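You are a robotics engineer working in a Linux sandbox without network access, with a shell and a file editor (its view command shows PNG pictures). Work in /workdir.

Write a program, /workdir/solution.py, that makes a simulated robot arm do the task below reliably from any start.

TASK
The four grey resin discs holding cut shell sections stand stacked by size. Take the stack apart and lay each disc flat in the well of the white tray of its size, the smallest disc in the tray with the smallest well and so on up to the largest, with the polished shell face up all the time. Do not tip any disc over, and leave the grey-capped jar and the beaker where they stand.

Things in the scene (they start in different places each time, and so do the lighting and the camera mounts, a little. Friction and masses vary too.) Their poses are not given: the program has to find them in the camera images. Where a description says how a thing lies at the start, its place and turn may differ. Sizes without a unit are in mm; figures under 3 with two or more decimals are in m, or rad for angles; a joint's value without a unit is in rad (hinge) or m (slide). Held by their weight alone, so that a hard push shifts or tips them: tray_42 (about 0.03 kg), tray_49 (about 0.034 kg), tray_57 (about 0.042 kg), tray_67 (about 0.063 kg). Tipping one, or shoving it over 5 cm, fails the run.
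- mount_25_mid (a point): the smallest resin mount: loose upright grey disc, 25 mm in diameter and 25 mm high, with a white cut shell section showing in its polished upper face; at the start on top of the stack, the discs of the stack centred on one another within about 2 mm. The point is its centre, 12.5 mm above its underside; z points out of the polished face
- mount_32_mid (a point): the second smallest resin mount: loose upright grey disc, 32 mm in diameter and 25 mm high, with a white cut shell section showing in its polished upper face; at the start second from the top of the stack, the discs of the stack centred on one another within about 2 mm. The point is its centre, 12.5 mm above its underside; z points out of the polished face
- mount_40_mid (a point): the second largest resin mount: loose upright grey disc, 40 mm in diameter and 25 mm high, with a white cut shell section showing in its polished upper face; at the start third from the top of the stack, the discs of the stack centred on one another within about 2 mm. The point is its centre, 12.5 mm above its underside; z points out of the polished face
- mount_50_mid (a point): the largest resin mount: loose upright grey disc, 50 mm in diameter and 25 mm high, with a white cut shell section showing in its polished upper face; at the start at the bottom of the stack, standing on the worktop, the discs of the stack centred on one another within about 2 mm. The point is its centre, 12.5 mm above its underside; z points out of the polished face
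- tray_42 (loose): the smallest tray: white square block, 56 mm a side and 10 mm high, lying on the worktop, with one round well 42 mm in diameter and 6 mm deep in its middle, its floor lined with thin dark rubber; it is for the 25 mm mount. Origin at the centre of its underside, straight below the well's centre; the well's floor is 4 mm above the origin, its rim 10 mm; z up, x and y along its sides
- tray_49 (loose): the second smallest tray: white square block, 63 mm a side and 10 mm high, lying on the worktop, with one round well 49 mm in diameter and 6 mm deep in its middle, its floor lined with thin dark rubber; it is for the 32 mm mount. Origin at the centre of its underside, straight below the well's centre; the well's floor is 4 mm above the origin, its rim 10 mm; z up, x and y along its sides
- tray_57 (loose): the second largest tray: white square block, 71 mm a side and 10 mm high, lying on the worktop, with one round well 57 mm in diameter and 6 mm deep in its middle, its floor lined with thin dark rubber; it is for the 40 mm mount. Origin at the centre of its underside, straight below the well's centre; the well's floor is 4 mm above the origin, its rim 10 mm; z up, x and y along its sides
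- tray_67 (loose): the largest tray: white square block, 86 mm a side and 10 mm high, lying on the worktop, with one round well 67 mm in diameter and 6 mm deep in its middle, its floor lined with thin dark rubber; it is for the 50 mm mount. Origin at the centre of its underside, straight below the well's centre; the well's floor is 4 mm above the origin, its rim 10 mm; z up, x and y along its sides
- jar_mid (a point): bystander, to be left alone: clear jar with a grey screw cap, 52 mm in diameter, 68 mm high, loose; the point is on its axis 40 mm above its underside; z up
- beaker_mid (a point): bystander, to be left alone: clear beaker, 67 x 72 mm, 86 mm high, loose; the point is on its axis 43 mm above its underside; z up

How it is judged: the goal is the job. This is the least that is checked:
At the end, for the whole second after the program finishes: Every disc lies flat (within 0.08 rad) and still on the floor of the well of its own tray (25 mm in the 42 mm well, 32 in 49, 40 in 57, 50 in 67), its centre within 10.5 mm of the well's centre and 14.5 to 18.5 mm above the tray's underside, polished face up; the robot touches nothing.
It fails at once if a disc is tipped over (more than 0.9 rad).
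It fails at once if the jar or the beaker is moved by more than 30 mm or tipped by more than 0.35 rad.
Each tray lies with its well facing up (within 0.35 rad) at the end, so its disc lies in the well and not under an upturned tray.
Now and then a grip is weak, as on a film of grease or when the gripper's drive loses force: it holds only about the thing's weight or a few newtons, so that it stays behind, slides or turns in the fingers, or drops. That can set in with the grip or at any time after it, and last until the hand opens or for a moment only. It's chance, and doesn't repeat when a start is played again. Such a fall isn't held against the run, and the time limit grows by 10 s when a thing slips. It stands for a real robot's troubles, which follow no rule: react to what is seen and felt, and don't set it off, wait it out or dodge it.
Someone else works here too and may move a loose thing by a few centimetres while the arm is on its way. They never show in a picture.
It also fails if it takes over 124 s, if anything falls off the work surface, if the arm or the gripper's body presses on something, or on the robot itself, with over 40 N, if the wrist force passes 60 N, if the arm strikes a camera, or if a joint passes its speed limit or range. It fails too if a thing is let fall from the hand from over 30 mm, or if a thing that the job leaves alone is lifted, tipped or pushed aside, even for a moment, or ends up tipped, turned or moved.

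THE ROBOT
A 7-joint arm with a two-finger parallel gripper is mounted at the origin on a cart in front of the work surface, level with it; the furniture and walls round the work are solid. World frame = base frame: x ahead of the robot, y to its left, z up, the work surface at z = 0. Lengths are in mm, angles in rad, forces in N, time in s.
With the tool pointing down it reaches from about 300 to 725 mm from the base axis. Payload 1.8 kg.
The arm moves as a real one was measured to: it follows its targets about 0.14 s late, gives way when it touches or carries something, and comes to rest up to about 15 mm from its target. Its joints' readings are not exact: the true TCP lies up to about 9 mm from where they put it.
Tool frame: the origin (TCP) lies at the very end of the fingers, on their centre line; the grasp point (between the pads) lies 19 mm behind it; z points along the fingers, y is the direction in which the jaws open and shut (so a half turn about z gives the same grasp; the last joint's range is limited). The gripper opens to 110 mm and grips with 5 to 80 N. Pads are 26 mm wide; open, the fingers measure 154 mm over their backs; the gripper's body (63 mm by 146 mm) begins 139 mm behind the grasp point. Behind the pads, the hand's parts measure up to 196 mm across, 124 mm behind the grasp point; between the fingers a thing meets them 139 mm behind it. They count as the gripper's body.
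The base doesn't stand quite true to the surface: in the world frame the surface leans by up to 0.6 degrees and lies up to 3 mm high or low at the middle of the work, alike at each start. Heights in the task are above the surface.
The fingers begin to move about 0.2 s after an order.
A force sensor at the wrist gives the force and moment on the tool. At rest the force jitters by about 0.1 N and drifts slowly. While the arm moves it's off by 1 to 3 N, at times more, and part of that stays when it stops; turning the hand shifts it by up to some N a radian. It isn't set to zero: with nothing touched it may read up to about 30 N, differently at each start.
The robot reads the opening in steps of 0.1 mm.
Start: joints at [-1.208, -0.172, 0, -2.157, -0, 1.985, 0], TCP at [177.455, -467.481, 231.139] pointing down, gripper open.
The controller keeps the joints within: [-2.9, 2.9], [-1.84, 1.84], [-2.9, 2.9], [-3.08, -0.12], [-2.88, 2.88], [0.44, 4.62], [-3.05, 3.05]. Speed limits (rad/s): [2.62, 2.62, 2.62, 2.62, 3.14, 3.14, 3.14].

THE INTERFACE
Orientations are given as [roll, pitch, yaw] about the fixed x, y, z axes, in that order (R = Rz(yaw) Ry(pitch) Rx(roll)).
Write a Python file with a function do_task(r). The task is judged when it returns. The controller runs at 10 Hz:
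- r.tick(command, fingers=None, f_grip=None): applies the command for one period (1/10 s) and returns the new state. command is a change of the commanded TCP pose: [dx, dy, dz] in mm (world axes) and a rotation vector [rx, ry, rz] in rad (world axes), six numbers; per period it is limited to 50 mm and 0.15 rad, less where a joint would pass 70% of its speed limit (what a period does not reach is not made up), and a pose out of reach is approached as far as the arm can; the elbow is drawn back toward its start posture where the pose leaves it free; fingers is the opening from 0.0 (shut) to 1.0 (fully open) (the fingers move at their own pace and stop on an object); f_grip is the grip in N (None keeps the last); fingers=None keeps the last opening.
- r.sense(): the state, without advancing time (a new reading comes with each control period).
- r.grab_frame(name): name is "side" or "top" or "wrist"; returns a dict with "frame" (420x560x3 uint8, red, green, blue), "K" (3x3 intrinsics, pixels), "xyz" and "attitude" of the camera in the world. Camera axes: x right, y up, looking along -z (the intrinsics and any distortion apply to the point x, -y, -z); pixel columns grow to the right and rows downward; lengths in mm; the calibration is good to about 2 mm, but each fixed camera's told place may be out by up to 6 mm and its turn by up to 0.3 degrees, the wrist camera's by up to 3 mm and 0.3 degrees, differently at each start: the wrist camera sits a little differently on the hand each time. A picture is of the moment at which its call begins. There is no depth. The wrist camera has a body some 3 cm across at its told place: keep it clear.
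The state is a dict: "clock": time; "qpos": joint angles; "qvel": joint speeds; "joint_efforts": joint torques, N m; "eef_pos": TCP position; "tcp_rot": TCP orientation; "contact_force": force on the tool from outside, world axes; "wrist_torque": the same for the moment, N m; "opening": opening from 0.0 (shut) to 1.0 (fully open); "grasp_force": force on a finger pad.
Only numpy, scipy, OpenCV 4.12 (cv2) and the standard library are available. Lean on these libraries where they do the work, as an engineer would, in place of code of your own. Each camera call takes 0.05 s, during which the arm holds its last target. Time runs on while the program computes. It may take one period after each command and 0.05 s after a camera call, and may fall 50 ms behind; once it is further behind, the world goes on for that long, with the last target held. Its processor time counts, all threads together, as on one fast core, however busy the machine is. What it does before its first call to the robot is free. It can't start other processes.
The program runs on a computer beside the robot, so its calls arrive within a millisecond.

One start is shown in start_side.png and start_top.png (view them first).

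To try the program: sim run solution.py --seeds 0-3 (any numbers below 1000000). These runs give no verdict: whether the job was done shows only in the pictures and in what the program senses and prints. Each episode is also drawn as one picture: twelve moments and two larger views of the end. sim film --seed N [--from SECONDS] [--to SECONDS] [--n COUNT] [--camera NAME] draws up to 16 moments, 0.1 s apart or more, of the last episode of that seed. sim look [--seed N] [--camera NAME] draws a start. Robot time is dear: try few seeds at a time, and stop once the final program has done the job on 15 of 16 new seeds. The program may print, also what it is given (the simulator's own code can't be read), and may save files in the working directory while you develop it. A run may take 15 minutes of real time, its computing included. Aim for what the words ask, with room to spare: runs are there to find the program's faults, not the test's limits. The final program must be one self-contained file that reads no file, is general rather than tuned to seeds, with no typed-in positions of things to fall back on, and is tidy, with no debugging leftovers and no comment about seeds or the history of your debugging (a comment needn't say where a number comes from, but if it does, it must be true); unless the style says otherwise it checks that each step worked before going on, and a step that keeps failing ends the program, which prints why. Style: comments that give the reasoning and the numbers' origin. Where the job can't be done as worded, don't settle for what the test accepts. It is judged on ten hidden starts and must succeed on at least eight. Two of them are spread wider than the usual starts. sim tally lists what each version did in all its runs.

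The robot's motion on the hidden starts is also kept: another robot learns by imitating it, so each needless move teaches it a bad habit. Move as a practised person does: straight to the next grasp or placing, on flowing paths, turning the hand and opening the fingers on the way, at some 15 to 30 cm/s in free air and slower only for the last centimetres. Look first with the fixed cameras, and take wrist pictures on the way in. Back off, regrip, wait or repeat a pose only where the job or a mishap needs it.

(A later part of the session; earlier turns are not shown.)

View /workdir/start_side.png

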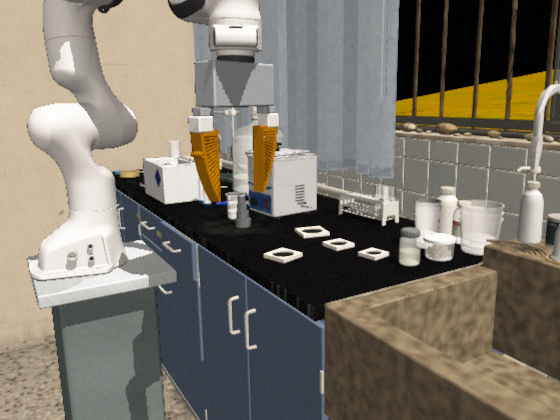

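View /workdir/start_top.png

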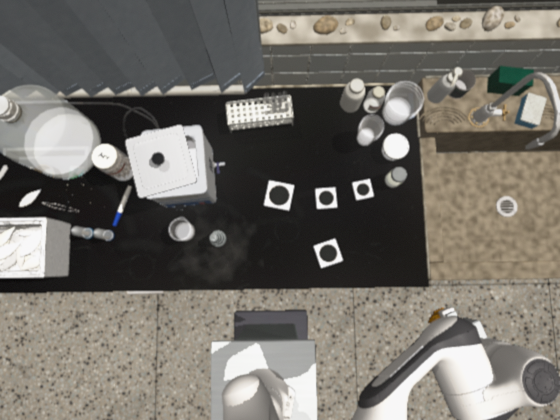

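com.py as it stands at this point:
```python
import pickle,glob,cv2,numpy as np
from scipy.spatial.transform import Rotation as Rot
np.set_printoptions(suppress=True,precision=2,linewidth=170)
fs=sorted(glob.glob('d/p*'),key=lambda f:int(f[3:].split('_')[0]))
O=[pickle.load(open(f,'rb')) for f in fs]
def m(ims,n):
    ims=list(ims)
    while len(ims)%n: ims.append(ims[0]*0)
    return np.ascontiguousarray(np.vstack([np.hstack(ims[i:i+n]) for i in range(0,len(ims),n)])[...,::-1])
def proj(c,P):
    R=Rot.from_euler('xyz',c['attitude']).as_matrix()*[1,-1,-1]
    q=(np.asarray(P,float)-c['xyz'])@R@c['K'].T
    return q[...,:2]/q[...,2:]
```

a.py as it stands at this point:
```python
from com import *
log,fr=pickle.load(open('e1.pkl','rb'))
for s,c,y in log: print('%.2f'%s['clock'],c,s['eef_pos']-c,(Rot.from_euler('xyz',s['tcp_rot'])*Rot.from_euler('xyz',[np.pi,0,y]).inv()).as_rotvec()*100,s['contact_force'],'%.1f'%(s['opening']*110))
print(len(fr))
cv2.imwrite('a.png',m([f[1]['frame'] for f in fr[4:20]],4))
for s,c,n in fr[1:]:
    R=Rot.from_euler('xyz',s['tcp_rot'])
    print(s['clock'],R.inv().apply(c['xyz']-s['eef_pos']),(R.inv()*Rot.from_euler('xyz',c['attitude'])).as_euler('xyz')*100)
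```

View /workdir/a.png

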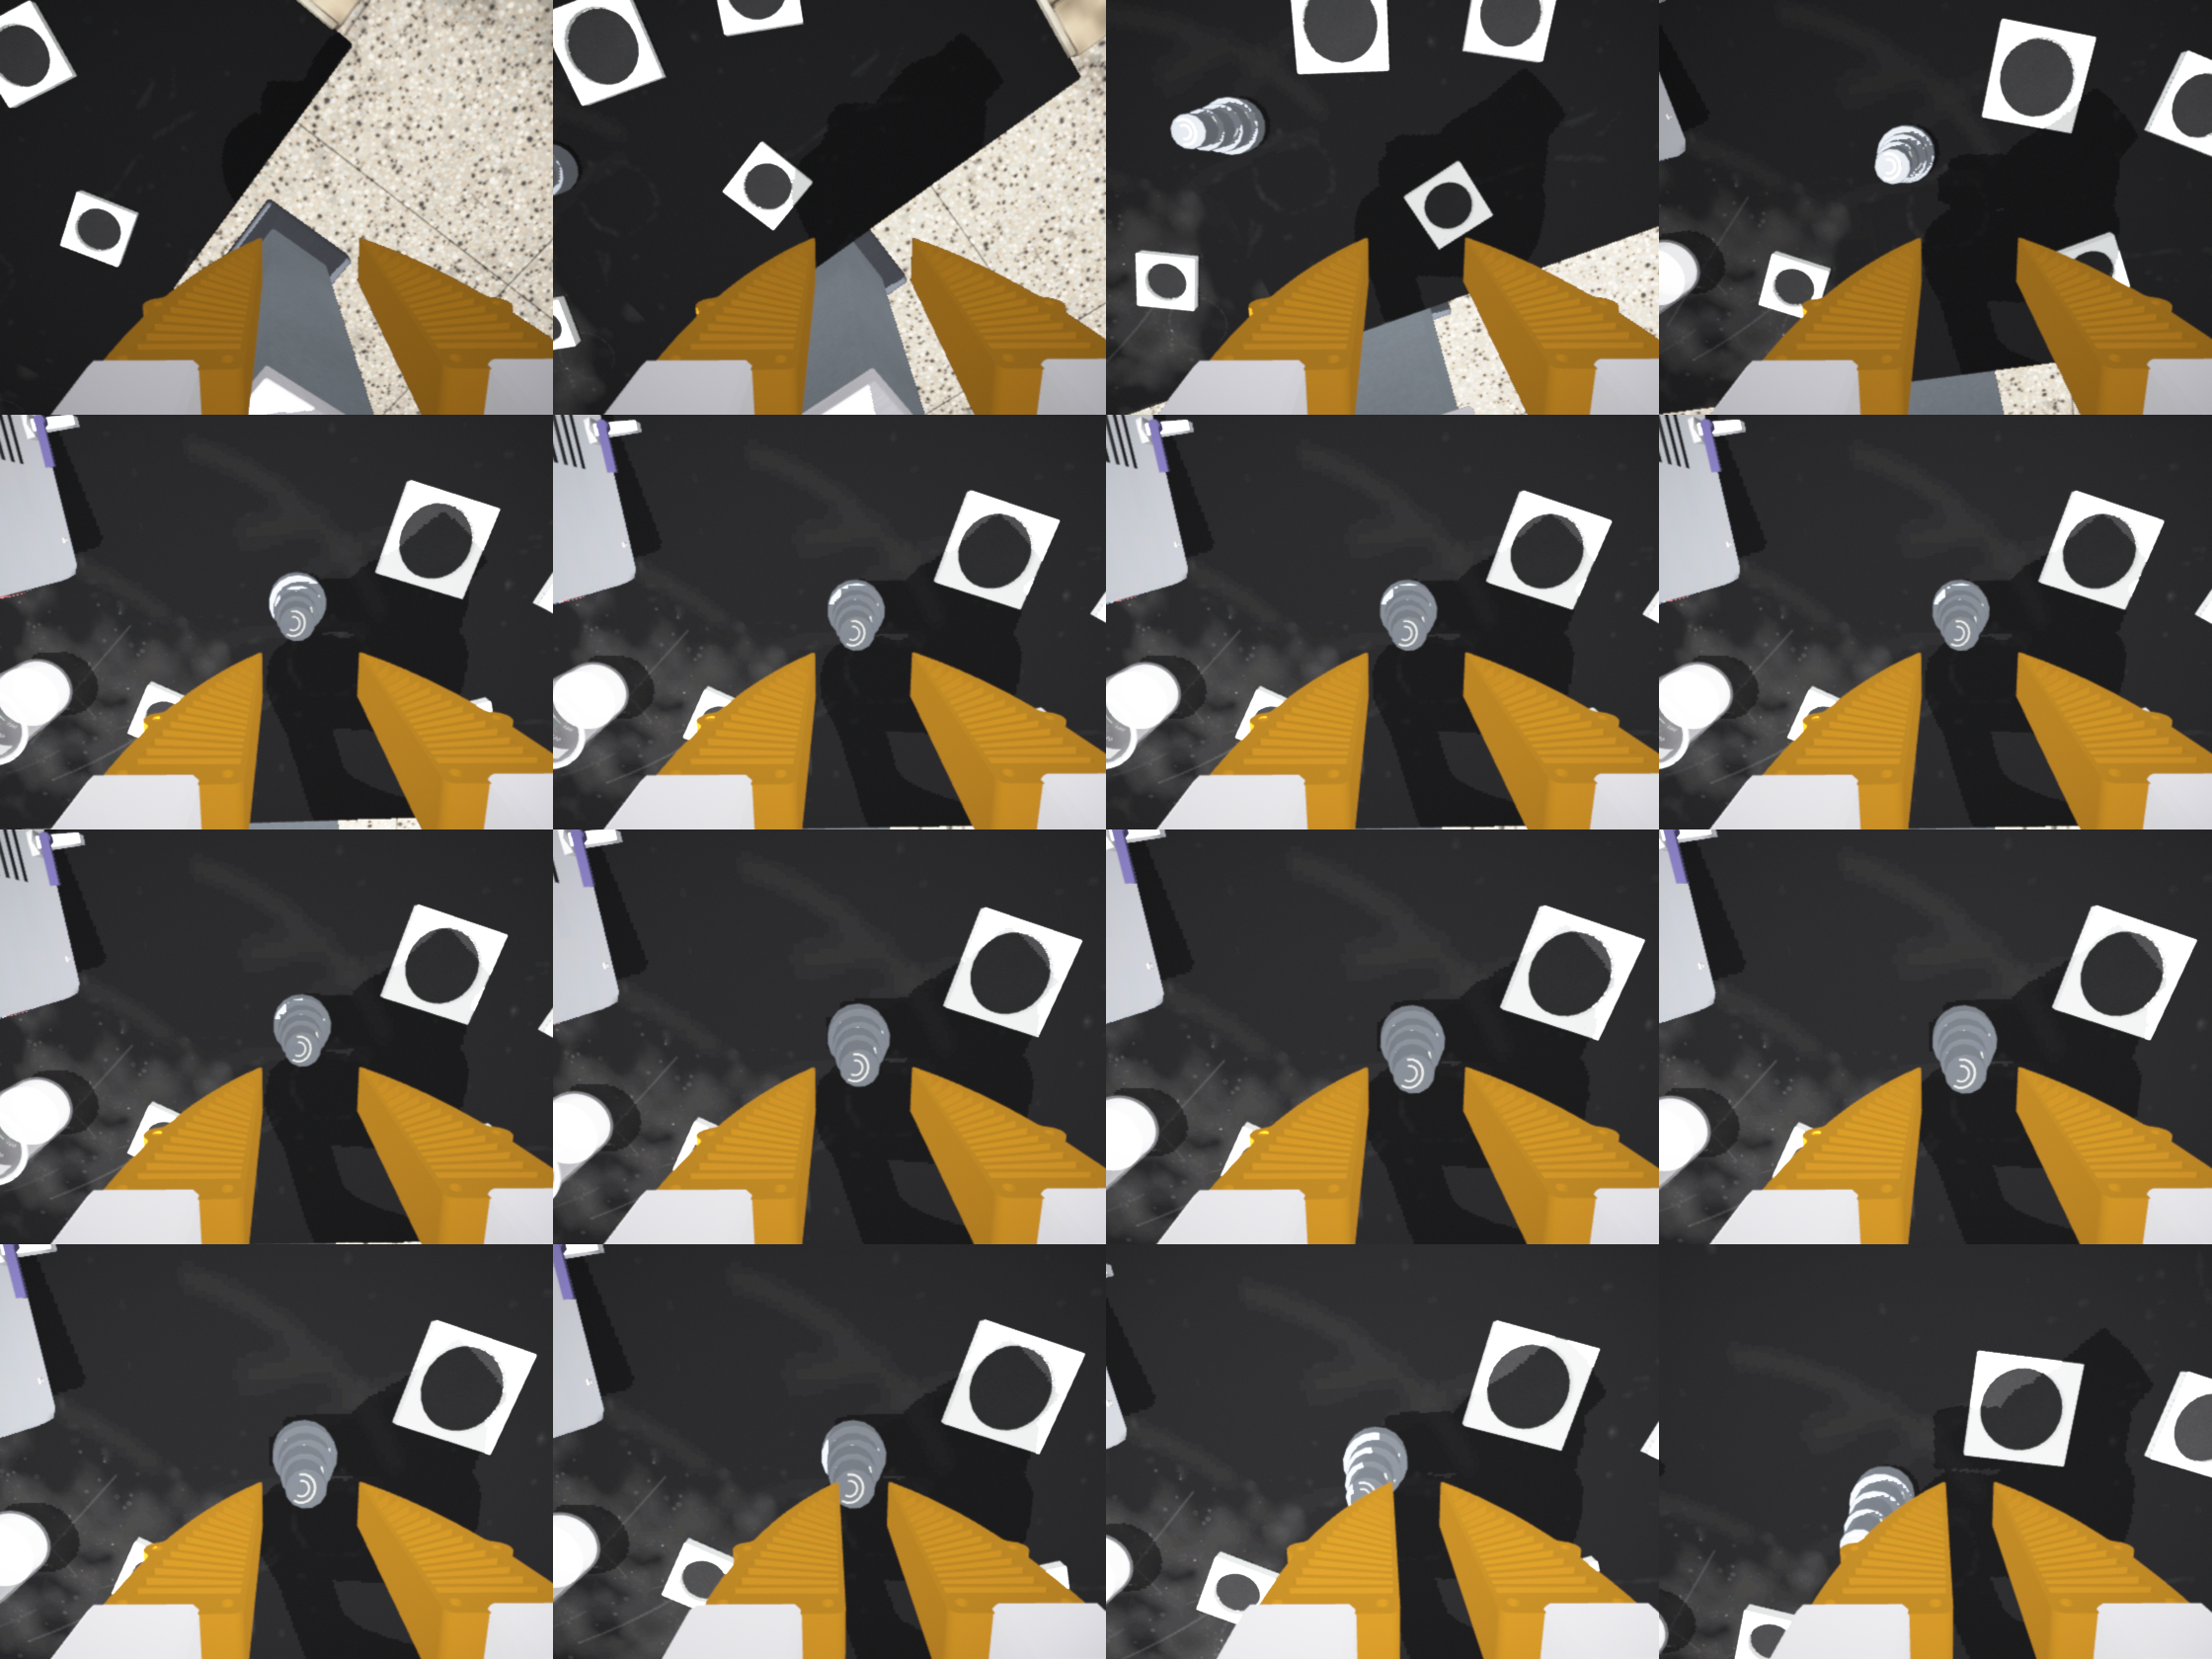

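```bash
cd /workdir; cat > a.py <<'E'
from com import *
def tips(fr):
    f=cv2.resize(fr[200:330].astype('f4'),None,fx=4,fy=4)
    k=((f[...,0]>2*f[...,2]+15)).astype('u1')
    n,lab,st,_=cv2.connectedComponentsWithStats(k)
    out=[]
    for i in sorted(1+np.argsort(-st[1:,4])[:2],key=lambda i:st[i,0]):
        v,u=np.nonzero(lab==i); t=v.min(); 
        band=(v>t+16)&(v<t+140)
        rows=[u[v==r].max() if not out else u[v==r].min() for r in range(t+16,t+140,4)]
        out.append([(np.mean(rows)+.5)/4-.5,(t+.5)/4-.5+200])
    return np.array(out)
A=[]
for o in O:
    c=o['wrist'];s=o['s'];T=Rot.from_euler('xyz',s['tcp_rot']).as_matrix()
    R=T.T@Rot.from_euler('xyz',c['attitude']).as_matrix()*[1,-1,-1];C=T.T@(c['xyz']-s['eef_pos'])
    t=tips(c['frame']);d=np.c_[t,[1,1]]@np.linalg.inv(c['K']).T@R.T
    P=C-d*C[2]/d[:,2:];A.append(P.ravel());print(t.ravel(),P.ravel(),P[1,1]-P[0,1])
print(np.mean(A,0),np.std(A,0))
# bath / clutter heights in the side view
o=O[3];im=cv2.resize(o['side']['frame'],None,fx=3,fy=3,interpolation=cv2.INTER_CUBIC)
for xy in [(588,148),(770,-330)]:
  for z in range(0,250,50):
    p=(proj(o['side'],[*xy,z])*3+1).astype(int);cv2.circle(im,tuple(p),3,(255,0,0),-1)
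cv2.imwrite('a.png',im[300:900,500:1680,::-1])
E
python3 a.py
```

View /workdir/a.png

```text
[215.01 241.88 412.29 241.12] [  9.88 -54.79   0.    10.36  55.74   0.  ] 110.52560519917729
[210.41 240.88 407.92 240.88] [ 10.46 -57.34   0.    10.5   53.28   0.  ] 110.62617222586904
[213.54 238.88 411.71 238.88] [ 11.63 -55.54   0.    11.66  55.32   0.  ] 110.8583399670386
[215.21 241.12 411.93 242.12] [ 10.31 -54.65   0.     9.76  55.58   0.  ] 110.23549572541663
[214.35 236.62 410.67 236.62] [ 12.94 -55.04   0.    12.97  54.64   0.  ] 109.67807149829602
[214.75 239.62 413.84 239.62] [ 11.19 -54.88   0.    11.23  56.54   0.  ] 111.42042481908985
[215.37 234.12 412.38 234.38] [ 14.4  -54.41   0.    14.28  55.5    0.  ] 109.91050242961626
[212.54 239.38 410.48 239.12] [ 11.34 -56.12   0.    11.52  54.64   0.  ] 110.75761609663226
[212.33 239.38 410.21 240.12] [ 11.33 -56.23   0.    10.93  54.53   0.  ] 110.75878698685796
[211.   239.88 406.42 239.88] [ 11.04 -56.98   0.    11.08  52.4    0.  ] 109.38685171535121
[216.59 241.38 412.27 241.88] [ 10.17 -53.89   0.     9.91  55.76   0.  ] 109.65043494493484
[215.68 238.12 415.55 238.88] [ 12.06 -54.32   0.    11.66  57.47   0.  ] 111.78810001947386
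[212.49 237.62 411.56 238.12] [ 12.36 -56.1    0.    12.1   55.2    0.  ] 111.30332333217675
[216.7  238.38 415.13 239.12] [ 11.92 -53.76   0.    11.52  57.24   0.  ] 111.00490952585226
[214.66 240.38 412.81 240.88] [ 10.75 -54.96   0.    10.5   56.01   0.  ] 110.96999485036024
[208.02 239.12 407.67 239.12] [ 11.48 -58.64   0.    11.52  53.06   0.  ] 111.70072223969265
[ 11.45 -55.48   0.    11.34  55.18   0.  ] [1.1  1.3  0.   1.1  1.36 0.  ]
```

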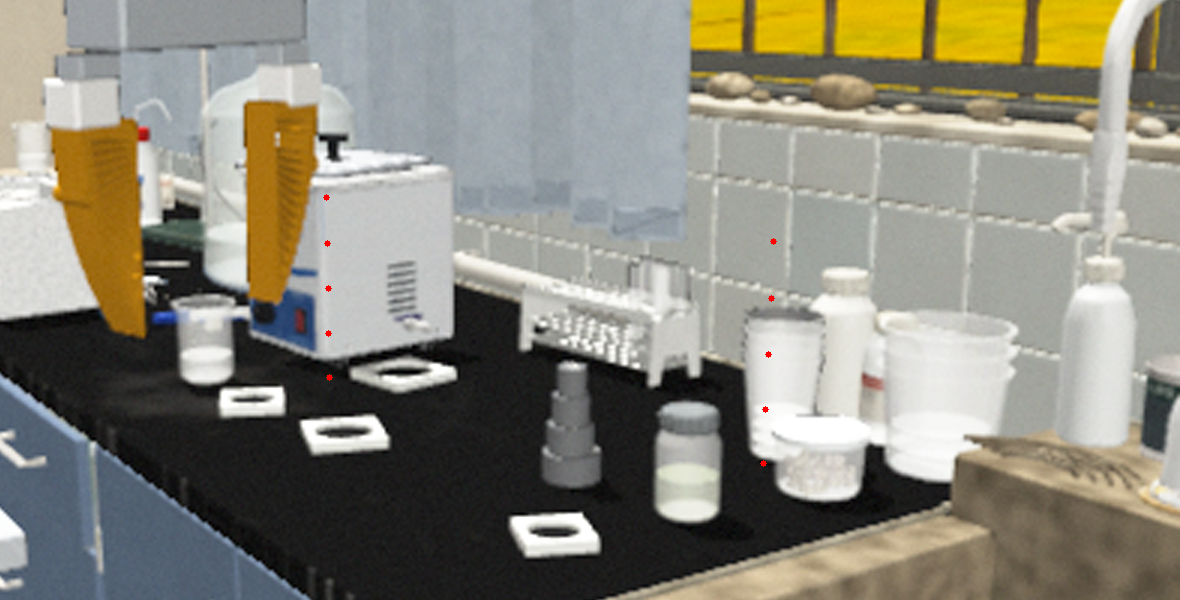

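```bash
cd /workdir; cat > a.py <<'E'
from com import *
log,fr=pickle.load(open('e1.pkl','rb'))
ims=[]
for c,box in [(O[0]['top'],(130,110,130,110)),(O[0]['side'],(200,120,130,110)),(fr[8][1],(0,0,260,220))]:
  x,y,w,h=box;k=780/w
  im=cv2.resize(c['frame'][y:y+h,x:x+w],None,fx=k,fy=k,interpolation=cv2.INTER_CUBIC)
  for z in range(0,250,50):
    p=((proj(c,[588,148,z])-[x,y]+.5)*k).astype(int);cv2.circle(im,tuple(p),3,(255,0,0),-1)
  ims.append(im)
cv2.imwrite('a.png',m(ims,3))
E
python3 a.py
```

View /workdir/a.png

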